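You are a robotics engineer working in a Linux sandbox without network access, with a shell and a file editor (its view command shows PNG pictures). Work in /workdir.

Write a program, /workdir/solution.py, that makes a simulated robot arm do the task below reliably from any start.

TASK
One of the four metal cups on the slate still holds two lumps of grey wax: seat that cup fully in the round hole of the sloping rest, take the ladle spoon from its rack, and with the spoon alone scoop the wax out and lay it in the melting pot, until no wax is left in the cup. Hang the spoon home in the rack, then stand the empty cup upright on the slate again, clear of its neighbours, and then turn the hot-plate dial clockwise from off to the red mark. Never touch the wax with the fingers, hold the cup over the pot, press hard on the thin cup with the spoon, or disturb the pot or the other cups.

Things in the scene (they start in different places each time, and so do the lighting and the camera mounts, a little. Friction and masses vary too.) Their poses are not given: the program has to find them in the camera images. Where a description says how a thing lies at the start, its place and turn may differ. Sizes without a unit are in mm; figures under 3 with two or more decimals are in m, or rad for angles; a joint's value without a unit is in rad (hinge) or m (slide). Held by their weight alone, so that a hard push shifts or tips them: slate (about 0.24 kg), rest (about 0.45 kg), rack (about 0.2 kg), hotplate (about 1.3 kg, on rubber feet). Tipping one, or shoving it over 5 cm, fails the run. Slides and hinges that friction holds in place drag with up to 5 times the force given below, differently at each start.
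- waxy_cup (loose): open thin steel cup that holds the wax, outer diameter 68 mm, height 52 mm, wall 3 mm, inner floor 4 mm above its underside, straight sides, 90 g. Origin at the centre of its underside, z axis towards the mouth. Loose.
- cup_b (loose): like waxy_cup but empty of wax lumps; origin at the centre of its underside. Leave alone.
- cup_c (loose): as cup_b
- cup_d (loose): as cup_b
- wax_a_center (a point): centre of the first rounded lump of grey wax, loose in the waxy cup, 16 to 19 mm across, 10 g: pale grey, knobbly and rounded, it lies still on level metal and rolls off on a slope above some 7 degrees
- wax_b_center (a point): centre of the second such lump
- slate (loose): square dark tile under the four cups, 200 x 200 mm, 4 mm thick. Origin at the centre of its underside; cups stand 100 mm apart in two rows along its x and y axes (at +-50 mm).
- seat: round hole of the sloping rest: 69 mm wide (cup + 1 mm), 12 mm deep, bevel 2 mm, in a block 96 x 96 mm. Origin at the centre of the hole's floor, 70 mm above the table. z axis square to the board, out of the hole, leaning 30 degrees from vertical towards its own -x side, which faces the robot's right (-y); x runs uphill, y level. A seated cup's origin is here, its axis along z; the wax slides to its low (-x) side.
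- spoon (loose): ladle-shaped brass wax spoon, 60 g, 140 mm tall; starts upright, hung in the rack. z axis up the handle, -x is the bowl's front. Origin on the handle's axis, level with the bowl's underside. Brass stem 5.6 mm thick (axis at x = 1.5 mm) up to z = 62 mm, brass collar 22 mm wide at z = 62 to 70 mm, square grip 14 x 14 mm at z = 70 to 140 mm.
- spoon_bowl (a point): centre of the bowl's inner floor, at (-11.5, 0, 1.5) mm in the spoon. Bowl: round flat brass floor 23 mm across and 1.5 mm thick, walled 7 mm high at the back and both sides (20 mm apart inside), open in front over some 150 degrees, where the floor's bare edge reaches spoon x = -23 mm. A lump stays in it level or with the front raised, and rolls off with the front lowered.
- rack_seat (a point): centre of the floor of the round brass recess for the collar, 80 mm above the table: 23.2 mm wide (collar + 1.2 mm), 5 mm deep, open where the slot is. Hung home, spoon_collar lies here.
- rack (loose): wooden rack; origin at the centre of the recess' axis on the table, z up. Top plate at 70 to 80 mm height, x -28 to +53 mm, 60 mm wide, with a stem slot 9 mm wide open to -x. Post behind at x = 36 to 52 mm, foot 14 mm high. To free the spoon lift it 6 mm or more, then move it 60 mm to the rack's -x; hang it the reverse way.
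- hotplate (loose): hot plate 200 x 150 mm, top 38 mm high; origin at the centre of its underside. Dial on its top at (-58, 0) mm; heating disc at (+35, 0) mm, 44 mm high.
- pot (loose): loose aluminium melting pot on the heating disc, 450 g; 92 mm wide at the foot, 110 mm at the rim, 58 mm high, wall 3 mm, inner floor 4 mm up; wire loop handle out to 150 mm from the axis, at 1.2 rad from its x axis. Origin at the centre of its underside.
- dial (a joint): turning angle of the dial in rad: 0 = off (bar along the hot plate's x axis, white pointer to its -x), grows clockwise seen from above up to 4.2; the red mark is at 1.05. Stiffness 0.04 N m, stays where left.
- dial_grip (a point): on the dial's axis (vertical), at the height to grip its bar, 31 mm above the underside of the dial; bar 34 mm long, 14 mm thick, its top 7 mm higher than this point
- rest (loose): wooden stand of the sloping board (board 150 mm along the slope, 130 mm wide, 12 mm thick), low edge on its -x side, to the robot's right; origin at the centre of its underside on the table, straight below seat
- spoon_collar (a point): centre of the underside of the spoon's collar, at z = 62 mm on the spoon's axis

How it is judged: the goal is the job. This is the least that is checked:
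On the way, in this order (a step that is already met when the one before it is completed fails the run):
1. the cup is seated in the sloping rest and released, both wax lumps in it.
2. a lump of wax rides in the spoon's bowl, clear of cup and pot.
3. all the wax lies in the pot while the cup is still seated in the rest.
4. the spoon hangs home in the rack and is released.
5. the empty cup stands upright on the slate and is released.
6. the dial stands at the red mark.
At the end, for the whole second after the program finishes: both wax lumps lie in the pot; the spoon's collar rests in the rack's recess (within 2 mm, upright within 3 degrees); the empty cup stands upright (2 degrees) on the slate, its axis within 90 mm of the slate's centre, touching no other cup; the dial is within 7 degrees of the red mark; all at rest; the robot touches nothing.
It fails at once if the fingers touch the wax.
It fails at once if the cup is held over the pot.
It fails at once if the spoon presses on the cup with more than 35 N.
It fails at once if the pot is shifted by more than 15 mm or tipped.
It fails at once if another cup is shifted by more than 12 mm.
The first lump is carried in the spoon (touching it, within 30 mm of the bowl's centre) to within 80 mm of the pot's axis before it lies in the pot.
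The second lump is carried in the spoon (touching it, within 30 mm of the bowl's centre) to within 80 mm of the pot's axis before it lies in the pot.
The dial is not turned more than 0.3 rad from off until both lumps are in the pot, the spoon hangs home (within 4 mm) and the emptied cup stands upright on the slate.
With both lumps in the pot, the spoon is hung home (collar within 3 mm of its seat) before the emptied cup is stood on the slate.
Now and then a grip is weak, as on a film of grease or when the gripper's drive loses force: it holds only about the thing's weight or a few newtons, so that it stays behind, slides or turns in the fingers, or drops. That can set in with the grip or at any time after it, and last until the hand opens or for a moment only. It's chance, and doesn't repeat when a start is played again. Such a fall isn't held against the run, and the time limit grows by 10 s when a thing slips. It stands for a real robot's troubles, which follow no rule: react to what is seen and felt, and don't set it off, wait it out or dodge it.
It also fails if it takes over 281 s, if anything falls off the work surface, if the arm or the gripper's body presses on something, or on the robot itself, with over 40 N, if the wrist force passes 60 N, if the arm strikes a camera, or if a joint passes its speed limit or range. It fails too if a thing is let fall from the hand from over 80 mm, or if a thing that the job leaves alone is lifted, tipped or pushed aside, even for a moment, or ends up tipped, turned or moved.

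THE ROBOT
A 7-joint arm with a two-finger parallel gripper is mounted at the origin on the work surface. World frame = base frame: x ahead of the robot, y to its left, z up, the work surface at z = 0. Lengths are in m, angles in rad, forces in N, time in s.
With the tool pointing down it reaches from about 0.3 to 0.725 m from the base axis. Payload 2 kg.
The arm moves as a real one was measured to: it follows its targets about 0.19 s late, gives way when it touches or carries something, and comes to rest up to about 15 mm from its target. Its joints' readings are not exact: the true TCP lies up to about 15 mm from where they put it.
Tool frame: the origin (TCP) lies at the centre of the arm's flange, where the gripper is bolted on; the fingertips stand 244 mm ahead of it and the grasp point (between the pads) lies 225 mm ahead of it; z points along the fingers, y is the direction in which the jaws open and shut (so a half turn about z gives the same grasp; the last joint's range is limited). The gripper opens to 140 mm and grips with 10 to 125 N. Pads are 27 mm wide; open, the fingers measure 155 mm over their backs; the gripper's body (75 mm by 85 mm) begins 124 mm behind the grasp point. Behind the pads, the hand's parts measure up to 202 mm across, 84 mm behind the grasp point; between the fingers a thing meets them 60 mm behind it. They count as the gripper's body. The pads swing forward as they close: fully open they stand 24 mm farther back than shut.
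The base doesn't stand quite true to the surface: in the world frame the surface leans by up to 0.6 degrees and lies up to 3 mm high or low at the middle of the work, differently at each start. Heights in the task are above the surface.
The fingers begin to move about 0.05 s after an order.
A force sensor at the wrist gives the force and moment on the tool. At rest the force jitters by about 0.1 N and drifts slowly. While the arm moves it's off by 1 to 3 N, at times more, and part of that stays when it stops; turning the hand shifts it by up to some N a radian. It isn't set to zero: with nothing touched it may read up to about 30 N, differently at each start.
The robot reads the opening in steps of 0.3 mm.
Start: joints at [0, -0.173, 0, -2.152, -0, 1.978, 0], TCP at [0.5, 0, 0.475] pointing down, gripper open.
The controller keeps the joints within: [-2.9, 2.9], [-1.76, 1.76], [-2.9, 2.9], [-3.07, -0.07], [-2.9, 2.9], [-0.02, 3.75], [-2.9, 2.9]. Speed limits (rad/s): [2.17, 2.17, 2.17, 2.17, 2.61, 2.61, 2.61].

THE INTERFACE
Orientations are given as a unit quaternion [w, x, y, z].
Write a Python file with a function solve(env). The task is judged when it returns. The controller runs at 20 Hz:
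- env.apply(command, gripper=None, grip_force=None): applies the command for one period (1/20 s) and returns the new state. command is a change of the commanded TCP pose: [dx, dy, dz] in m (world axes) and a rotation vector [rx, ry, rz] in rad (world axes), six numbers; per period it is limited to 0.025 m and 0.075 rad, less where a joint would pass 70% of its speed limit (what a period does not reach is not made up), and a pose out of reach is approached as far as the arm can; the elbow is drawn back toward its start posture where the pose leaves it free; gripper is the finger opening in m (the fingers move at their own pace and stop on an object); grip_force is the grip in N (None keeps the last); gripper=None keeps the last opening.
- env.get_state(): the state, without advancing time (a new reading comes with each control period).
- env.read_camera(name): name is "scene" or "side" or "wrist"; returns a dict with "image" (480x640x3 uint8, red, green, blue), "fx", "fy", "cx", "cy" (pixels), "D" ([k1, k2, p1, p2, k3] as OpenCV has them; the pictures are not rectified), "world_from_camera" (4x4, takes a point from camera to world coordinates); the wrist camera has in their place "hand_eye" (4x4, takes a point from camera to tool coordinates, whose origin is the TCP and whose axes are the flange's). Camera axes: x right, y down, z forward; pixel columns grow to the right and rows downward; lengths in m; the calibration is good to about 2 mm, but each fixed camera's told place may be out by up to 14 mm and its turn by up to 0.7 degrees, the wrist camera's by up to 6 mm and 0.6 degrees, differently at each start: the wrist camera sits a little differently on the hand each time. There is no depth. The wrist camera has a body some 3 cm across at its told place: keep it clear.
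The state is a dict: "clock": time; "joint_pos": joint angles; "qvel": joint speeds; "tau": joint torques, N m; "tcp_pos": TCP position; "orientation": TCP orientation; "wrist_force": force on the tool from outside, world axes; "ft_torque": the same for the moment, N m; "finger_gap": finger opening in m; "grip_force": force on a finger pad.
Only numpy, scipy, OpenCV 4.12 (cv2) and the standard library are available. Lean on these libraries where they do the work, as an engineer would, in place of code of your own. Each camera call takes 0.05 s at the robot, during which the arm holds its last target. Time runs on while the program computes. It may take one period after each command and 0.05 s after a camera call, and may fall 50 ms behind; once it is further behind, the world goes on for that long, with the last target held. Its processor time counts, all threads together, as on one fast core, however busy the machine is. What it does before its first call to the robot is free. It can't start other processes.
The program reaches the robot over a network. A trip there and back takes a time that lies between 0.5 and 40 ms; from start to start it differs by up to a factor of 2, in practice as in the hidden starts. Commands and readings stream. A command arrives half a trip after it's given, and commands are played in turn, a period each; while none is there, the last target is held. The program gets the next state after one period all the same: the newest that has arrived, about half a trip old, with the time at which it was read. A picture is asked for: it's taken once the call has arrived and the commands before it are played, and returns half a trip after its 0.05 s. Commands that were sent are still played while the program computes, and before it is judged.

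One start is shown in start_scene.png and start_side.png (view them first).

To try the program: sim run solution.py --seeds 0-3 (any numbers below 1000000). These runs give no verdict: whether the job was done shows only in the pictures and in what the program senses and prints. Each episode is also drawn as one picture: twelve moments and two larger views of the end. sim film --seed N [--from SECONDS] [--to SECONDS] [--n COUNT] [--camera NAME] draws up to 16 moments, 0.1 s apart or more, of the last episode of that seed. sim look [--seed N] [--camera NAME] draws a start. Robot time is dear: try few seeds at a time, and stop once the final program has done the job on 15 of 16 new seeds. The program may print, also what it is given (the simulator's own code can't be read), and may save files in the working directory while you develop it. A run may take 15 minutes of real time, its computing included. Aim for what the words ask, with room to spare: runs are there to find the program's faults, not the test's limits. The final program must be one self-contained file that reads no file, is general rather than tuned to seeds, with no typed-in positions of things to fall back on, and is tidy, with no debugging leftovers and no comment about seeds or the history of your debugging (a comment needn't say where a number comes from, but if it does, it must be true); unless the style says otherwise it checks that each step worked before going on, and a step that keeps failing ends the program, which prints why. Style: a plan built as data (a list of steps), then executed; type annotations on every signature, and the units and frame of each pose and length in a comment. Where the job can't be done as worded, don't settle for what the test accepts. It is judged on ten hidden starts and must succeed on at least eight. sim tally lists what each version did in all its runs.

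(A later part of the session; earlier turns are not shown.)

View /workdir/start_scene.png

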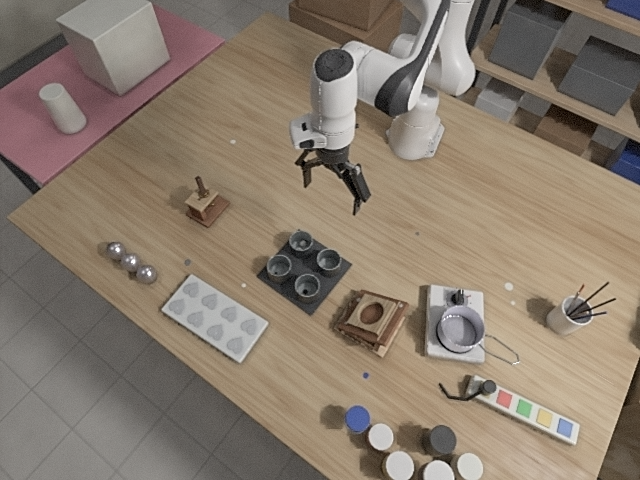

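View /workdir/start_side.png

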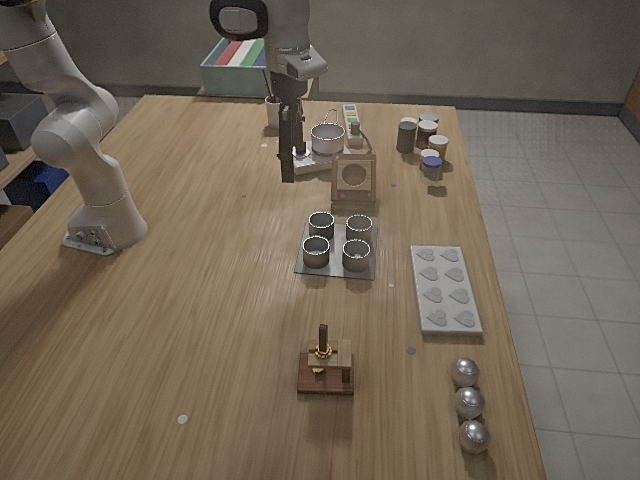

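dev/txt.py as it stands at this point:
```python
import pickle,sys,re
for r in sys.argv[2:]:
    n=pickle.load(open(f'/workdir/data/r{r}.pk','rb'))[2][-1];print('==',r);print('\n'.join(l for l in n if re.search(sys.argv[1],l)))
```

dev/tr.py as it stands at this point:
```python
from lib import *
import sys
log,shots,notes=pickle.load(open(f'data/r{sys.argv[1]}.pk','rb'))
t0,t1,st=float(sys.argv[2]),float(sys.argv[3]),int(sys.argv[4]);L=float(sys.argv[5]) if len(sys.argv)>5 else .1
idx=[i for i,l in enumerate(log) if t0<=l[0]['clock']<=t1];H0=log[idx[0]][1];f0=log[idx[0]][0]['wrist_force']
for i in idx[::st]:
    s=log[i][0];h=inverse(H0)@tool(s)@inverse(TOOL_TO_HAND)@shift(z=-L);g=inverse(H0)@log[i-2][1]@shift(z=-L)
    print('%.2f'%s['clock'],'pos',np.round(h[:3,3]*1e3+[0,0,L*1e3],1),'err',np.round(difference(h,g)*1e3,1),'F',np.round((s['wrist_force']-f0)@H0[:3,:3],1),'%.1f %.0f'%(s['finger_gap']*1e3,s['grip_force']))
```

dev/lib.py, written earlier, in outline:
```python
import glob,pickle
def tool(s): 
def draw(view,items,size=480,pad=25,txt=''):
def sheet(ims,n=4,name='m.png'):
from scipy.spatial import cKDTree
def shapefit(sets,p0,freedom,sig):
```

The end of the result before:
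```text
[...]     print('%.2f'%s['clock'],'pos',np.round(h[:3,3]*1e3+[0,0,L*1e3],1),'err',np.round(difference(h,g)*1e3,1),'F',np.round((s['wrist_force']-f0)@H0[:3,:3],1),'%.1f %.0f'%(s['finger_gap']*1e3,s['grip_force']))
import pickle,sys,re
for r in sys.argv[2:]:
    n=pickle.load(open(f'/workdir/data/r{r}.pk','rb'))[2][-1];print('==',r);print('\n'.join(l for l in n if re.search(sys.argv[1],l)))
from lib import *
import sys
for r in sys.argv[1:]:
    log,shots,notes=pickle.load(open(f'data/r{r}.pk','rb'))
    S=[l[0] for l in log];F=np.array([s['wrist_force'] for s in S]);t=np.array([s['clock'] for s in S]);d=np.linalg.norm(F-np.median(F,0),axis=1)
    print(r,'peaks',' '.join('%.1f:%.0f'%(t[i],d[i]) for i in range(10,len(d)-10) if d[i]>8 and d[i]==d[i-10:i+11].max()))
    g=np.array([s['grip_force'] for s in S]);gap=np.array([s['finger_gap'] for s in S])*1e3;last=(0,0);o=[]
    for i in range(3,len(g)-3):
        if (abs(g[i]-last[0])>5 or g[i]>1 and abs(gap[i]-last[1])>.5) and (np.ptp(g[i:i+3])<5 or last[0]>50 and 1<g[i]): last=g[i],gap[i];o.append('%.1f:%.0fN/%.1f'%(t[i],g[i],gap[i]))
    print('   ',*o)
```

```bash
cd /workdir && python3 dev/txt.py 'RACK|HANDLE|HELD|hung|collar|STEP|handle' 6 7; python3 dev/tr.py 6 119 136 4 .04
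```

View /workdir/pics/film_46_6.png

```text
== 6
0.0 STEP survey the table
0.0 STEP calibrate the wrist camera
3.3 STEP find the hot plate
6.5 STEP find the seat
12.7 STEP find the waxy cup
14.2 STEP seat the cup in the rest
36.3 STEP take the spoon
39.9 RACK_WITH_SPOON [ 480.3  -450.93    3.75] yaw 17.9 pitch 0.6 share 0.90
41.3 RACK_WITH_SPOON [ 480.93 -450.22    1.87] yaw 17.9 pitch 0.4 share 0.88
42.6 RACK_WITH_SPOON [ 481.39 -447.77    3.85] yaw 18.1 pitch 0.1 share 0.91
42.6 RACK [ 481.56 -447.62    3.85] yaw 18.1 pitch 0.1 share 0.89
42.6 HUNG_HANDLE [ 480.94 -447.87    3.9 ] yaw 14.7 pitch 0.2 share 1.00
42.6 sight_hung_spoon 0.0
46.1 handle_height -5.5
48.3 handle_height -5.0
48.4 RACK [ 481.69 -447.59    3.85] yaw 18.3 pitch 0.1 share 0.97
51.2 HELD_SPOON [-0.   -0.33 -2.63] yaw 0.0 pitch -0.5 share 0.74
51.2 STEP move the first lump to the pot
56.6 HELD_SPOON [-0.    0.04 -2.73] yaw -0.0 pitch -0.6 share 0.84
80.7 STEP move the second lump to the pot
84.2 HELD_SPOON [-0.    0.04 -5.  ] yaw -0.0 pitch -0.9 share 0.64
109.1 STEP see that the cup is empty
112.6 STEP hang the spoon in the rack
117.6 HELD_SPOON [-0.   -0.44 -2.74] yaw 0.0 pitch -0.4 share 0.74
123.6 RACK [ 483.13 -449.02    3.89] yaw 19.5 pitch 0.1 share 0.85
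135.3 seat_collar [-9.92 -4.14  4.77]
137.6 RACK_WITH_SPOON [ 483.13 -451.96   -0.72] yaw 20.6 pitch -0.5 share 0.79
137.6 RACK [ 483.18 -451.64   -0.72] yaw 20.5 pitch -0.5 share 0.80
137.6 HUNG_HANDLE [ 477.72 -454.15   -0.66] yaw 20.7 pitch -0.5 share 1.00
137.6 sight_hung_spoon 5.34
141.7 RACK_WITH_SPOON [ 482.59 -454.55    2.14] yaw 20.4 pitch -0.5 share 0.75
143.7 RACK_WITH_SPOON [ 482.96 -453.98    0.49] yaw 20.3 pitch 0.1 share 0.66
145.8 RACK_WITH_SPOON [ 482.79 -451.65    1.28] yaw 20.9 pitch -0.8 share 0.77
145.8 RACK [ 482.85 -451.17    1.29] yaw 20.4 pitch -0.8 share 0.82
145.8 HUNG_HANDLE [ 477.56 -453.79    1.27] yaw 20.6 pitch -0.8 share 1.00
145.8 sight_hung_spoon 5.23
149.2 handle_height -5.5
151.3 handle_height -6.0
151.5 RACK [ 479.23 -457.94    1.34] yaw 22.5 pitch -0.9 share 0.92
154.2 HELD_SPOON [-0.   -0.13 -2.87] yaw 0.0 pitch -0.8 share 0.74
154.9 HELD_SPOON [-0.   -0.12 -2.69] yaw 0.0 pitch -0.8 share 0.78
160.9 RACK [ 477.1  -445.41    3.8 ] yaw 19.0 pitch 0.1 share 0.23
164.7 seat_collar [-18.56  -3.94 -12.37]
167.2 RACK_WITH_SPOON [ 480.92 -460.1     1.38] yaw 18.8 pitch -0.7 share 0.51
167.2 RACK [ 476.76 -461.34    1.38] yaw 18.3 pitch -0.7 share 0.54
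167.2 HUNG_HANDLE [ 478.09 -457.61    1.3 ] yaw 16.8 pitch -0.7 share 0.70
167.2 sight_hung_spoon 4.44
171.3 RACK_WITH_SPOON [ 505.29 -454.24   -0.21] yaw 18.3 pitch -1.6 share 0.70
173.2 RACK_WITH_SPOON [ 507.96 -452.96   -1.53] yaw 18.4 pitch -3.1 share 0.76
175.3 RACK_WITH_SPOON [ 508.55 -450.64    1.55] yaw 18.4 pitch -3.5 share 0.66
175.3 RACK [ 508.81 -450.57    1.6 ] yaw 18.4 pitch -3.5 share 0.77
175.3 HUNG_HANDLE [ 502.4  -460.56    1.51] yaw 21.3 pitch -3.6 share 0.73
175.3 sight_hung_spoon 11.33
178.7 handle_height -11.0
180.9 handle_height -12.5
181.1 RACK [ 511.04 -449.4     1.52] yaw 18.7 pitch -3.5 share 0.69
183.9 HELD_SPOON [  0.     0.02 -29.13] yaw -0.0 pitch -9.7 share 0.18
== 7
0.0 STEP survey the table
0.0 STEP calibrate the wrist camera
3.3 STEP find the hot plate
6.2 STEP find the seat
13.2 STEP find the waxy cup
15.2 STEP seat the cup in the rest
44.5 STEP take the spoon
48.2 RACK_WITH_SPOON [ 583.4  -370.01   -3.96] yaw -0.3 pitch -0.3 share 0.84
49.6 RACK_WITH_SPOON [ 583.09 -368.42   -1.26] yaw 0.0 pitch -0.6 share 0.79
50.8 RACK_WITH_SPOON [ 583.17 -366.22    0.11] yaw 0.1 pitch -0.8 share 0.82
50.8 RACK [ 583.23 -365.88    0.09] yaw 0.1 pitch -0.8 share 0.93
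50.8 HUNG_HANDLE [ 582.72 -366.4     0.08] yaw -3.7 pitch -0.7 share 0.77
50.8 sight_hung_spoon 0.0
53.0 handle_height -3.5
55.2 handle_height -4.0
55.4 RACK [ 583.61 -365.87    0.11] yaw 0.0 pitch -0.8 share 0.82
58.2 HELD_SPOON [ 0.   -0.21 -1.86] yaw 0.0 pitch -0.2 share 0.78
58.2 STEP move the first lump to the pot
63.1 HELD_SPOON [-0.    0.1  -2.66] yaw -0.0 pitch -0.3 share 0.74
87.9 STEP move the second lump to the pot
90.9 HELD_SPOON [-0.    0.04 -3.19] yaw 0.0 pitch -0.1 share 0.72
116.0 STEP see that the cup is empty
119.1 STEP hang the spoon in the rack
123.5 HELD_SPOON [ 0.   -0.2  -1.82] yaw 0.0 pitch -0.2 share 0.80
128.9 RACK [ 582.63 -366.39    0.12] yaw 0.1 pitch -0.8 share 0.80
132.1 seat_collar [-0.46 -0.53 -0.03]
133.8 RACK_WITH_SPOON [ 582.72 -367.17   -0.08] yaw 0.6 pitch -1.0 share 0.91
133.8 RACK [ 582.87 -366.95   -0.06] yaw 0.3 pitch -1.0 share 0.93
133.8 HUNG_HANDLE [ 582.68 -367.19   -0.08] yaw 0.5 pitch -1.0 share 1.00
133.8 sight_hung_spoon 0.42
134.8 STEP stand the cup on the slate
152.9 STEP turn the dial to the red mark
119.03 pos [-7.5 -2.5 -3.2] err [ -7.4  -2.2  -3.5   1.9   4.4 -10.9] F [0. 0. 0.] 13.0 58
119.22 pos [-5.7 -1.5 -3. ] err [-5.7 -1.5 -3.   1.1  2.9 -9.2] F [-1.  -0.8  1.1] 13.0 58
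119.42 pos [-4.2 -1.5 -2.5] err [-4.2 -1.5 -2.5  0.5  1.5 -7.4] F [-0.1 -1.2  0.7] 13.0 58
119.62 pos [-4.5 -1.4 -2.4] err [-4.5 -1.4 -2.4  1.6  1.  -8.1] F [-0.3 -1.   0.2] 13.0 58
119.83 pos [-4.5 -1.3 -2.1] err [-4.5 -1.3 -2.1  2.2  1.1 -7.5] F [-0.1 -0.8  0.6] 13.0 58
120.03 pos [-4.7 -1.4 -2.2] err [-4.7 -1.4 -2.2  1.9  1.9 -6.1] F [-0.9 -0.6  0.5] 13.0 58
120.22 pos [-3.9 -1.1 -1.5] err [-4.9 -1.1 -1.5  3.   1.2 -5.2] F [-1.  -0.4  0.3] 13.0 58
120.42 pos [ 0.  -1.7 -0.4] err [-5.  -1.7 -0.4  2.4  1.1 -6.4] F [ 0.1 -0.9  0.6] 13.0 58
120.62 pos [ 5.7 -2.5 -2.5] err [-5.8 -2.5 -2.5  1.7  3.1 -7.4] F [-0.8 -0.4  0.9] 13.0 58
120.83 pos [14.4 -2.7 -2.7] err [ -5.4  -2.7  -2.7   0.4  -0.7 -10. ] F [ 0.5 -0.3  1. ] 13.0 58
121.03 pos [22.3 -2.4 -1.9] err [ -6.7  -2.4  -1.9   2.4   1.  -10.4] F [-0.4 -0.4  0.5] 13.0 58
121.22 pos [31.9 -3.3 -1.8] err [ -6.5  -3.3  -1.8   0.3   1.3 -10.3] F [-0.4 -0.9  1.1] 13.0 58
121.42 pos [40.  -2.2 -2.3] err [ -7.5  -2.2  -2.3   2.3   3.6 -10. ] F [ 0.4 -1.2  0.5] 13.0 58
121.62 pos [48.6 -2.6 -1.6] err [ -6.7  -2.6  -1.6   2.1   2.7 -10.7] F [0.5 0.  1.3] 13.0 58
121.83 pos [54.4 -2.6 -2.2] err [ -6.8  -2.6  -2.2   1.9   1.9 -10.9] F [-0.3 -0.6  0.9] 13.0 58
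122.03 pos [57.9 -2.9 -1.8] err [ -6.6  -2.9  -1.7   2.2   2.9 -10.9] F [ 0.2 -0.1  0.5] 13.0 58
122.22 pos [58.5 -2.9 -1.5] err [ -6.5  -2.9  -1.4   1.9   2.6 -10.8] F [ 0.  -0.5  0.2] 13.0 58
122.42 pos [58.5 -2.9 -1.4] err [ -6.5  -2.9  -1.4   1.8   2.7 -10.8] F [ 0.3 -0.8  0.4] 13.0 58
122.62 pos [58.5 -2.9 -1.4] err [ -6.5  -2.9  -1.4   1.8   2.8 -10.7] F [ 0.2 -0.6  0.5] 13.0 58
122.83 pos [58.2 -3.1 -1.5] err [ -6.8  -3.1  -1.4   1.2   3.7 -10. ] F [ 0.2 -0.5  0.7] 13.0 58
123.03 pos [58.3 -3.  -1.4] err [-6.7 -3.  -1.4  1.3  3.7 -9.7] F [-0.  -0.3  0.8] 13.0 58
123.22 pos [58.5 -3.3 -1.5] err [-6.5 -3.3 -1.5  0.5  3.2 -9.7] F [-0.  -0.6  0.7] 13.0 58
123.42 pos [58.5 -3.1 -1.5] err [-6.5 -3.1 -1.5  0.7  3.2 -9.5] F [ 0.3 -0.7  0.8] 13.0 58
123.70 pos [58.6 -3.1 -1.4] err [-6.4 -3.1 -1.4  0.5  3.1 -9.5] F [ 0.1 -0.8  0.7] 13.0 58
123.90 pos [59.1 -2.8 -1.4] err [ -6.2  -2.2  -0.8   0.7   3.  -12. ] F [ 0.  -0.9  1. ] 13.0 58
124.10 pos [59.  -2.4 -2.7] err [-6.6 -0.7 -1.   2.5  4.1 -8.8] F [-0.2 -0.8  0.3] 13.0 58
124.30 pos [59.9 -3.8 -4. ] err [-5.8 -1.7 -2.   1.4  3.6 -7.7] F [-0.1 -0.3  0.1] 13.0 58
124.50 pos [60.  -3.8 -4. ] err [-5.7 -1.7 -1.5  1.3  3.5 -7.6] F [-0.6 -0.3  1. ] 13.0 58
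124.70 pos [59.9 -3.6 -4.4] err [-5.8 -1.6 -0.2  1.9  3.9 -7.6] F [-0.6 -0.8  0.6] 13.0 58
124.90 pos [60.2 -3.7 -7.1] err [-5.6 -1.8 -1.   2.5  4.2 -7.4] F [ 0.5 -0.7  0.2] 13.0 58
125.10 pos [60.4 -3.8 -8.4] err [-5.4 -1.8 -0.5  1.3  3.3 -7.2] F [-0.2  0.3  3.2] 13.0 59
125.30 pos [60.4 -3.8 -8.3] err [-5.3 -2.1 -0.2  1.2  3.3 -7.2] F [ 0.7 -1.   1.5] 13.0 59
125.50 pos [60.6 -3.8 -8.3] err [-5.5 -1.4  0.3  0.9  2.9 -7. ] F [-0.2 -0.4  1.5] 13.0 59
125.70 pos [60.7 -3.9 -8.3] err [-5.6 -2.5  0.7  0.7  2.7 -6.9] F [-0.3  0.2  2.2] 13.0 59
125.90 pos [60.9 -4.3 -8.3] err [-4.3 -3.1  0.9 -0.7  2.  -7. ] F [-0.4  0.   2.8] 13.0 59
126.10 pos [60.9 -4.4 -8.3] err [-4.  -2.1  0.5 -0.7  1.9 -7.1] F [-0.3  0.4  3. ] 13.0 59
126.30 pos [60.9 -4.4 -8.3] err [-4.9 -1.4  0.3 -0.7  1.9 -7. ] F [-0.6  0.2  2.6] 13.0 59
126.50 pos [60.9 -4.4 -8.3] err [-5.9 -1.8  0.2 -0.5  2.  -7. ] F [-0.8 -0.   2.6] 13.0 59
126.70 pos [61.  -4.4 -8.3] err [-6.1 -3.   0.2 -0.5  2.  -7. ] F [-0.7 -0.1  2.5] 13.0 59
126.90 pos [61.  -4.4 -8.3] err [-5.3 -3.8  0.2 -0.4  2.  -6.9] F [-0.8  0.   3.1] 13.0 59
127.10 pos [60.9 -4.3 -8.3] err [-4.2 -3.7  0.  -0.7  1.8 -7. ] F [-0.2 -0.9  2.8] 13.0 59
127.30 pos [60.5 -4.4 -8.3] err [-3.8 -2.9  0.1 -1.2  1.6 -7.6] F [-0.  -0.3  2. ] 13.0 59
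127.50 pos [60.4 -4.4 -8.3] err [-3.9 -1.7  0.4 -1.   1.4 -7.2] F [0. 0. 2.] 13.0 59
127.70 pos [60.6 -4.6 -8.3] err [-4.6 -1.1  0.8 -1.1  1.3 -6.8] F [-0.4 -0.   2.2] 13.0 59
127.90 pos [60.8 -5.  -8.4] err [-5.6 -1.5  0.9  0.6  2.4 -6.8] F [-0.7 -0.3  2.8] 13.0 59
128.10 pos [61.2 -5.8 -8.4] err [-6.1 -2.9  0.8 -0.1  2.  -6.8] F [-0.9  0.1  2.5] 13.0 59
128.30 pos [61.4 -5.7 -8.4] err [-6.4 -3.9  0.8 -0.1  2.  -6.6] F [-0.6 -0.3  2.3] 13.0 59
128.50 pos [61.4 -5.7 -8.4] err [-6.  -5.   0.8 -0.6  1.6 -7.1] F [-0.9 -0.4  2.6] 13.0 59
128.70 pos [61.1 -5.1 -8.3] err [-5.3 -5.2  0.7 -3.1  0.1 -8.1] F [-0.2 -1.   2.1] 13.0 59
128.90 pos [60.1 -3.3 -8.3] err [-5.2 -3.5  0.9 -1.4  0.9 -8.1] F [ 0.2 -1.   1.7] 13.0 59
129.10 pos [59.9 -3.  -8.3] err [-4.3 -2.6  1.3 -1.2  1.1 -8.1] F [-0.2 -0.8  2.6] 13.0 59
129.30 pos [59.8 -3.1 -8.2] err [-3.9 -1.6  1.3 -1.2  1.1 -7.2] F [-0.  -0.5  2. ] 13.0 59
129.50 pos [59.5 -4.3 -8.3] err [-4.2 -1.6  1.6 -1.9  0.8 -6.4] F [-0.8 -0.2  2.7] 13.0 59
129.70 pos [60.  -5.5 -8.3] err [-4.4 -1.8  1.6  0.1  2.1 -6.6] F [-0.2 -0.2  1.9] 13.0 59
129.90 pos [60.6 -6.6 -8.4] err [-4.8 -2.4  1.5 -0.6  1.7 -6.6] F [-0.8  0.3  2.6] 13.0 59
130.10 pos [60.8 -7.  -8.4] err [-5.8 -2.8  1.1 -0.9  1.5 -6.6] F [-0.7  0.3  2.1] 13.0 59
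130.30 pos [61.  -7.2 -8.4] err [-6.7 -3.7  0.8 -0.7  1.6 -6.6] F [-0.6  0.2  3.1] 13.0 59
130.50 pos [61.2 -7.1 -8.4] err [-7.1 -4.6  0.7 -0.7  1.6 -6.9] F [-0.7 -0.3  2.6] 13.0 59
130.70 pos [61.7 -6.7 -8.4] err [-6.6 -5.4  0.5 -0.7  1.6 -9.2] F [-0.4 -0.5  2.8] 13.0 59
130.90 pos [61.9 -6.2 -8.3] err [ -5.9  -5.9   0.5  -3.    0.2 -10.3] F [ 0.1 -1.1  2.9] 13.0 59
131.10 pos [60.6 -3.5 -8.2] err [ -6.3  -4.1   0.5  -1.1   1.1 -10.2] F [ 1.  -1.2  1.7] 13.0 59
131.30 pos [60.2 -2.8 -8.3] err [ -5.6  -3.6   0.8  -1.2   1.  -10.1] F [ 0.4 -1.3  2.3] 13.0 59
131.50 pos [60.  -2.6 -8.2] err [-4.5 -3.2  1.  -1.1  1.1 -9.6] F [ 0.5 -1.5  2.3] 13.0 59
131.70 pos [59.8 -2.5 -8.3] err [-3.8 -2.3  1.2 -0.9  1.2 -6.7] F [ 0.2 -1.1  2.2] 13.0 59
131.90 pos [59.2 -2.9 -8.3] err [-3.9 -1.6  1.5 -0.9  1.2 -6.6] F [ 0.6 -0.4  2.4] 13.0 59
132.10 pos [58.8 -3.8 -8.3] err [-4.2 -1.4  1.4 -1.4  1.  -5. ] F [ 0.  -0.1  2.9] 13.0 59
132.30 pos [59.4 -5.4 -8.3] err [-4.  -1.8  1.3 -0.8  1.4 -5.3] F [-0.5  0.4  2.5] 13.0 59
132.50 pos [60.2 -6.8 -8.4] err [-4.1 -2.4  1.4 -0.8  1.5 -5.3] F [-0.7  0.6  4. ] 13.0 59
132.70 pos [60.3 -6.9 -8.4] err [-5.2 -2.1  0.8 -0.8  1.5 -5.3] F [-0.9  0.5  3.3] 13.0 59
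132.90 pos [60.6 -7.7 -8.4] err [-6.  -2.8  0.6  0.3  2.3 -5.4] F [-0.6  0.7  3.6] 13.0 59
133.10 pos [60.8 -7.9 -8.4] err [-6.9 -3.6  0.3 -0.   2.1 -6.5] F [-1.  -0.   2.3] 13.0 59
133.30 pos [61.4 -7.6 -8.4] err [-7.2 -4.2  0.4 -0.   2.1 -9.1] F [-0.6 -0.9  2. ] 13.0 59
133.50 pos [62.6 -7.5 -8.4] err [ -6.4  -5.2   0.6  -1.5   1.1 -11.2] F [-0.2 -0.7  2.8] 13.0 59
133.70 pos [62.6 -6.2 -8.3] err [ -6.3  -5.1   0.6  -1.3   1.2 -10.6] F [-0.3 -0.8  2.6] 13.0 59
133.90 pos [62.2 -4.7 -8.3] err [ -6.3  -4.7   0.7  -2.9   0.1 -11.4] F [ 0.1 -1.2  2.2] 13.0 59
134.10 pos [61.5 -3.2 -8.3] err [ -6.2  -4.1   0.9  -1.6   0.8 -11.4] F [ 0.2 -1.2  1.8] 13.0 59
134.30 pos [61.4 -3.1 -8.2] err [ -5.1  -4.5   1.4  -2.2   0.4 -11.3] F [ 0.3 -1.5  1.7] 13.0 59
134.50 pos [60.4 -1.3 -8.2] err [-5.  -2.8  1.8 -0.7  1.2 -8.9] F [-0.2 -1.6  1.5] 13.0 59
134.70 pos [60.3 -1.2 -8.2] err [-3.9 -2.3  2.2 -0.7  1.2 -7.8] F [ 0.  -0.9  3. ] 13.0 59
134.90 pos [59.7 -1.5 -8.3] err [-3.5 -1.8  1.8 -0.7  1.2 -5.3] F [ 0.2 -0.5  3.3] 13.0 59
135.10 pos [58.7 -2.1 -8.2] err [-3.9 -1.4  1.5 -0.8  1.2 -6. ] F [ 0.2 -0.5  2.1] 13.0 59
135.30 pos [56.5 -3.5 -8.3] err [-2.2 -1.4  0.8 -0.2  0.4 -1.6] F [ 0.8 -0.7  3.1] 13.0 59
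135.50 pos [51.8 -5.8 -8.7] err [-3.2 -1.5 -0.3  0.4  0.4 -4.9] F [ 0.4 -0.   0.8] 29.1 0
135.70 pos [47.1 -8.2 -8.8] err [-7.9 -3.9 -0.5  0.3  1.2 -7.5] F [-0.2 -0.7  1.4] 78.4 0
135.90 pos [46.2 -8.7 -8.9] err [-8.9 -4.4 -0.5  0.3  1.3 -5.5] F [ 0.1 -1.   1.3] 79.9 0
```

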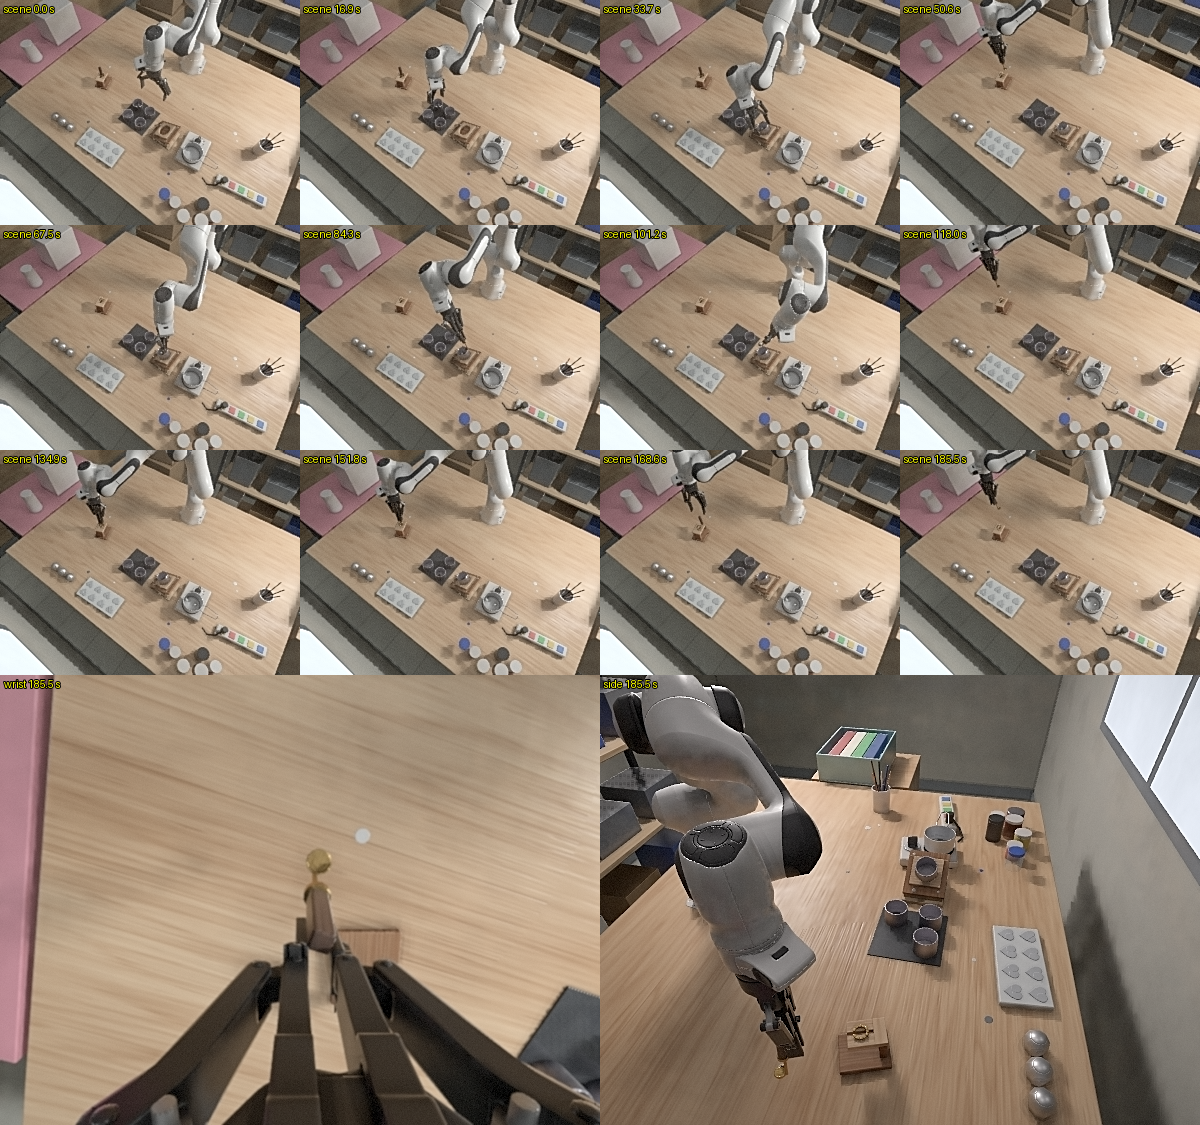

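```bash
cd /workdir && cat > dev/err.py <<'E'
from lib import *
import sys
log,shots,notes=pickle.load(open(f'data/r{sys.argv[1]}.pk','rb'))
t0,t1,st=float(sys.argv[2]),float(sys.argv[3]),int(sys.argv[4])
idx=[i for i,l in enumerate(log) if t0<=l[0]['clock']<=t1]
for i in idx[::st]:
    s=log[i][0];T=tool(s);c=log[i][4]
    print('%.2f'%s['clock'],'cmd',np.round(c[:3,3]*1e3),'r %.0f'%(np.linalg.norm(c[:2,3])*1e3),'goalerr',np.round(difference(T,tool_at(log[i-3][1]))*1e3,0),'cmderr',np.round(difference(T,c)*1e3,0),'q',np.round(s['joint_pos'],2),'%.2f'%np.abs(s['qvel']).max())
E
python3 dev/err.py 6 111 119 3
```

```text
111.01 cmd [573.  -3. 466.] r 573 goalerr [ -2. -11.  -4.   3.   8.  -6.] cmderr [ -4.  -5.  -9. -20.  -7. -18.] q [-0.    0.06 -0.08 -1.94  0.56  1.92 -1.82] 0.14
111.16 cmd [574.  -2. 457.] r 574 goalerr [-1. -8. -4.  1.  7. -5.] cmderr [ -6. -13.   0. -12.   2.   2.] q [-0.02  0.05 -0.08 -1.94  0.56  1.91 -1.84] 0.01
111.31 cmd [576.  -2. 450.] r 576 goalerr [-2. -5. -3.  3.  9. -3.] cmderr [ -8. -11.   6.  -7.   9.  -1.] q [-0.02  0.05 -0.07 -1.94  0.56  1.91 -1.84] 0.05
111.46 cmd [579.  -1. 449.] r 579 goalerr [-2. -5. -4.  2. 11. -3.] cmderr [-12. -11.   3.  -9.  16.   1.] q [-0.02  0.06 -0.07 -1.95  0.56  1.92 -1.84] 0.10
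111.61 cmd [578.  -1. 454.] r 578 goalerr [-2. -4. -4.  1.  9. -4.] cmderr [-10. -11.  -7.   1.   7.  11.] q [-0.02  0.06 -0.07 -1.96  0.56  1.93 -1.84] 0.06
111.76 cmd [577.  -0. 454.] r 577 goalerr [-1. -3. -4.  1.  8. -4.] cmderr [ -9. -11.  -7.   3.  -2.   8.] q [-0.02  0.06 -0.07 -1.96  0.56  1.94 -1.84] 0.03
111.91 cmd [577.   0. 455.] r 577 goalerr [-1. -3. -4.  1.  8. -3.] cmderr [ -9. -11.  -8.   7.  -0.  11.] q [-0.02  0.06 -0.06 -1.96  0.56  1.94 -1.84] 0.03
112.06 cmd [577.  -0. 456.] r 577 goalerr [-1. -3. -4.  1.  8. -3.] cmderr [ -9. -11.  -9.  10.  -1.  12.] q [-0.03  0.06 -0.06 -1.96  0.56  1.94 -1.84] 0.03
112.21 cmd [577.   0. 456.] r 577 goalerr [-1. -3. -4.  1.  8. -3.] cmderr [ -9. -11. -10.  13.   2.  17.] q [-0.03  0.06 -0.05 -1.96  0.56  1.94 -1.84] 0.02
112.36 cmd [577.   0. 457.] r 577 goalerr [-1. -3. -4.  2.  7. -3.] cmderr [ -9. -11. -10.  16.   1.  18.] q [-0.03  0.06 -0.05 -1.96  0.56  1.94 -1.84] 0.03
112.51 cmd [576.  -0. 457.] r 576 goalerr [-1. -3. -4.  2.  7. -5.] cmderr [ -8. -11. -10.  16.  -1.   8.] q [-0.04  0.06 -0.05 -1.96  0.56  1.94 -1.84] 0.02
112.79 cmd [574.  -0. 463.] r 574 goalerr [-1. -3. -3.  2.  6. -5.] cmderr [ -6. -11. -16.  16. -20.   2.] q [-0.04  0.06 -0.04 -1.96  0.56  1.94 -1.84] 0.01
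112.94 cmd [574.  -1. 468.] r 574 goalerr [-1. -3. -3.  1.  4. -6.] cmderr [ -6. -10. -19.  17. -28.  -2.] q [-0.04  0.06 -0.04 -1.96  0.56  1.94 -1.84] 0.03
113.09 cmd [576.  -1. 468.] r 576 goalerr [-2. -3. -2.  0.  6. -5.] cmderr [ -9. -10. -14.  12. -30.  -1.] q [-0.04  0.05 -0.04 -1.95  0.56  1.93 -1.83] 0.11
113.24 cmd [578.  -2. 464.] r 578 goalerr [-2. -3. -2.  1.  7. -5.] cmderr [-11.  -8.  -6.  24. -15.   9.] q [-0.05  0.05 -0.04 -1.94  0.55  1.92 -1.83] 0.03
113.39 cmd [567. -15. 465.] r 567 goalerr [-2. -4. -3. -0.  7. -6.] cmderr [  0.   3.  -6.  24. -24.  30.] q [-0.05  0.05 -0.04 -1.94  0.55  1.92 -1.83] 0.04
113.54 cmd [560. -26. 466.] r 560 goalerr [ -1.  -7.  -3.  -2.   8. -11.] cmderr [  7.   7.  -8.  26. -27.  44.] q [-0.06  0.05 -0.04 -1.94  0.55  1.92 -1.82] 0.13
113.69 cmd [552. -41. 469.] r 554 goalerr [ -1. -10.  -5.  -1.  10. -16.] cmderr [ 11.  10. -12.  35. -32.  54.] q [-0.08  0.04 -0.04 -1.96  0.54  1.92 -1.81] 0.12
113.84 cmd [544. -60. 471.] r 547 goalerr [ -2. -11.  -5.  -4.  10. -19.] cmderr [ 12.  15. -13.  32. -41.  63.] q [-0.1   0.02 -0.05 -1.97  0.52  1.92 -1.8 ] 0.13
113.99 cmd [535. -82. 473.] r 542 goalerr [ -3. -12.  -3.  -5.  10. -21.] cmderr [ 13.  19. -11.  36. -37.  79.] q [-0.12  0.   -0.06 -1.99  0.5   1.91 -1.78] 0.14
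114.14 cmd [ 525. -107.  476.] r 536 goalerr [ -4. -14.  -2.  -5.   9. -25.] cmderr [ 14.  21. -11.  38. -48.  83.] q [-0.14 -0.02 -0.08 -2.    0.48  1.91 -1.76] 0.17
114.29 cmd [ 515. -133.  478.] r 532 goalerr [ -5. -15.  -2.  -6.   8. -27.] cmderr [ 14.  23. -12.  36. -53.  90.] q [-0.17 -0.03 -0.09 -2.02  0.45  1.91 -1.73] 0.21
114.44 cmd [ 506. -161.  480.] r 531 goalerr [ -6. -15.  -2.  -6.  10. -28.] cmderr [ 13.  25. -11.  41. -46. 102.] q [-0.2  -0.05 -0.11 -2.02  0.42  1.9  -1.7 ] 0.20
114.59 cmd [ 500. -192.  485.] r 535 goalerr [ -6. -16.  -1.  -7.   7. -31.] cmderr [  9.  28. -13.  41. -59. 101.] q [-0.23 -0.06 -0.13 -2.02  0.39  1.9  -1.67] 0.23
114.74 cmd [ 497. -225.  484.] r 546 goalerr [ -7. -16.  -2.  -7.   8. -31.] cmderr [  0.  32. -10.  39. -68. 105.] q [-0.26 -0.06 -0.15 -2.02  0.35  1.9  -1.64] 0.24
114.89 cmd [ 489. -258.  485.] r 553 goalerr [ -8. -15.  -2.  -7.   9. -31.] cmderr [ -3.  35.  -9.  38. -70. 108.] q [-0.3  -0.06 -0.17 -2.01  0.32  1.89 -1.61] 0.24
115.04 cmd [ 481. -290.  487.] r 562 goalerr [ -7. -15.  -2.  -6.   9. -32.] cmderr [ -4.  36.  -8.  43. -69. 111.] q [-0.33 -0.04 -0.19 -1.99  0.29  1.89 -1.58] 0.25
115.19 cmd [ 472. -321.  489.] r 571 goalerr [ -5. -16.  -2.  -9.   9. -32.] cmderr [ -3.  36.  -9.  35. -70. 112.] q [-0.37 -0.02 -0.21 -1.95  0.25  1.89 -1.55] 0.25
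115.34 cmd [ 465. -352.  490.] r 583 goalerr [ -5. -16.  -2.  -8.  10. -32.] cmderr [ -4.  35.  -8.  34. -67. 112.] q [-0.41  0.01 -0.22 -1.91  0.22  1.88 -1.52] 0.27
115.49 cmd [ 458. -382.  491.] r 597 goalerr [ -6. -16.  -2.  -7.   9. -32.] cmderr [ -6.  35.  -7.  36. -68. 109.] q [-0.45  0.04 -0.24 -1.87  0.2   1.88 -1.49] 0.30
115.64 cmd [ 453. -411.  492.] r 611 goalerr [ -6. -15.  -2. -10.   8. -31.] cmderr [ -8.  34.  -7.  27. -67. 106.] q [-0.48  0.08 -0.25 -1.82  0.17  1.87 -1.45] 0.35
115.79 cmd [ 447. -437.  493.] r 625 goalerr [ -5. -15.  -1.  -7.   9. -30.] cmderr [ -8.  32.  -6.  29. -62. 102.] q [-0.52  0.13 -0.25 -1.77  0.15  1.87 -1.42] 0.40
115.94 cmd [ 442. -461.  493.] r 639 goalerr [ -5. -15.  -2.  -8.   7. -29.] cmderr [ -9.  29.  -5.  25. -62.  95.] q [-0.55  0.17 -0.26 -1.71  0.14  1.86 -1.39] 0.39
116.09 cmd [ 438. -482.  493.] r 651 goalerr [ -5. -14.  -2.  -8.   8. -27.] cmderr [ -9.  26.  -6.  17. -56.  88.] q [-0.59  0.22 -0.26 -1.65  0.12  1.85 -1.36] 0.40
116.24 cmd [ 434. -500.  492.] r 662 goalerr [ -5. -13.  -3.  -5.   8. -26.] cmderr [-10.  22.  -5.  19. -52.  78.] q [-0.62  0.26 -0.26 -1.59  0.11  1.84 -1.34] 0.39
116.39 cmd [ 431. -514.  492.] r 671 goalerr [ -5. -12.  -3.  -6.   7. -24.] cmderr [-10.  16.  -5.  11. -49.  67.] q [-0.65  0.3  -0.26 -1.53  0.1   1.83 -1.31] 0.35
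116.54 cmd [ 429. -524.  492.] r 677 goalerr [ -5. -11.  -3.  -5.   9. -22.] cmderr [-11.  10.  -6.   3. -39.  55.] q [-0.67  0.34 -0.26 -1.48  0.09  1.82 -1.29] 0.31
116.69 cmd [ 428. -529.  492.] r 680 goalerr [ -5. -10.  -3.  -2.   8. -20.] cmderr [-11.   3.  -6.   3. -35.  39.] q [-0.69  0.37 -0.26 -1.44  0.08  1.81 -1.28] 0.24
116.84 cmd [ 427. -526.  493.] r 678 goalerr [ -5.  -9.  -4.  -3.   7. -17.] cmderr [-12.  -8.  -7. -17. -19.  24.] q [-0.7   0.39 -0.26 -1.41  0.08  1.81 -1.27] 0.12
116.99 cmd [ 422. -524.  478.] r 673 goalerr [ -3.  -6.  -4.   2.   4. -13.] cmderr [ -6. -11.   8.  -0. -14. -11.] q [-0.72  0.4  -0.24 -1.41  0.07  1.81 -1.26] 0.13
117.14 cmd [ 422. -522.  460.] r 671 goalerr [-3. -5. -5.  7.  5. -8.] cmderr [ -5. -13.  21.   8.  -7.   9.] q [-0.73  0.4  -0.23 -1.41  0.07  1.81 -1.26] 0.16
117.29 cmd [ 422. -520.  442.] r 670 goalerr [-3. -6. -7.  4.  4. -7.] cmderr [ -6. -15.  24.   8.  -2.  12.] q [-0.73  0.4  -0.21 -1.45  0.07  1.86 -1.26] 0.37
117.44 cmd [ 425. -524.  426.] r 674 goalerr [-4. -5. -8.  4. -1. -7.] cmderr [ -9. -10.  20.  14. -15.  13.] q [-0.74  0.4  -0.2  -1.5   0.06  1.91 -1.26] 0.33
117.59 cmd [ 424. -524.  425.] r 674 goalerr [-4. -4. -8.  3.  3. -7.] cmderr [-9. -9.  3.  4. 14. -1.] q [-0.75  0.4  -0.19 -1.54  0.06  1.95 -1.26] 0.20
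117.83 cmd [ 424. -516.  420.] r 668 goalerr [-3. -5. -5.  1. -1. -4.] cmderr [ -7. -18.   1.   5. -12.  12.] q [-0.76  0.41 -0.17 -1.55  0.05  1.97 -1.26] 0.02
117.97 cmd [ 422. -505.  413.] r 658 goalerr [-3. -5. -4.  2.  1. -5.] cmderr [ -5. -28.   6.   8. -10.  13.] q [-0.77  0.41 -0.17 -1.55  0.05  1.97 -1.25] 0.13
118.12 cmd [ 421. -492.  403.] r 647 goalerr [-1. -4. -8.  4.  4. -6.] cmderr [ -2. -34.   7.  14.  -7.  13.] q [-0.77  0.4  -0.16 -1.59  0.04  2.   -1.24] 0.32
118.28 cmd [ 420. -478.  393.] r 636 goalerr [ -2.  -4. -10.   2.   5.  -8.] cmderr [ -2. -38.   7.  12.  -9.  11.] q [-0.77  0.38 -0.14 -1.64  0.03  2.03 -1.22] 0.41
118.42 cmd [ 420. -465.  382.] r 627 goalerr [ -3.  -4. -10.   4.   7.  -9.] cmderr [ -3. -38.   6.  19.  -5.  11.] q [-0.77  0.35 -0.13 -1.71  0.02  2.07 -1.2 ] 0.43
118.58 cmd [ 420. -454.  373.] r 619 goalerr [ -4.  -3.  -9.   1.   6. -11.] cmderr [ -3. -36.   5.  16.  -3.  11.] q [-0.76  0.33 -0.11 -1.77  0.01  2.11 -1.18] 0.40
118.72 cmd [ 421. -447.  367.] r 614 goalerr [ -4.  -2.  -7.  -1.   4. -11.] cmderr [ -4. -29.   2.  14.  -4.   9.] q [-0.76  0.31 -0.1  -1.83  0.01  2.15 -1.16] 0.32
118.88 cmd [ 422. -445.  364.] r 613 goalerr [ -4.  -2.  -6.   1.   4. -10.] cmderr [ -5. -22.  -3.  19.  -5.  12.] q [-0.75  0.3  -0.09 -1.86  0.01  2.18 -1.15] 0.21
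```

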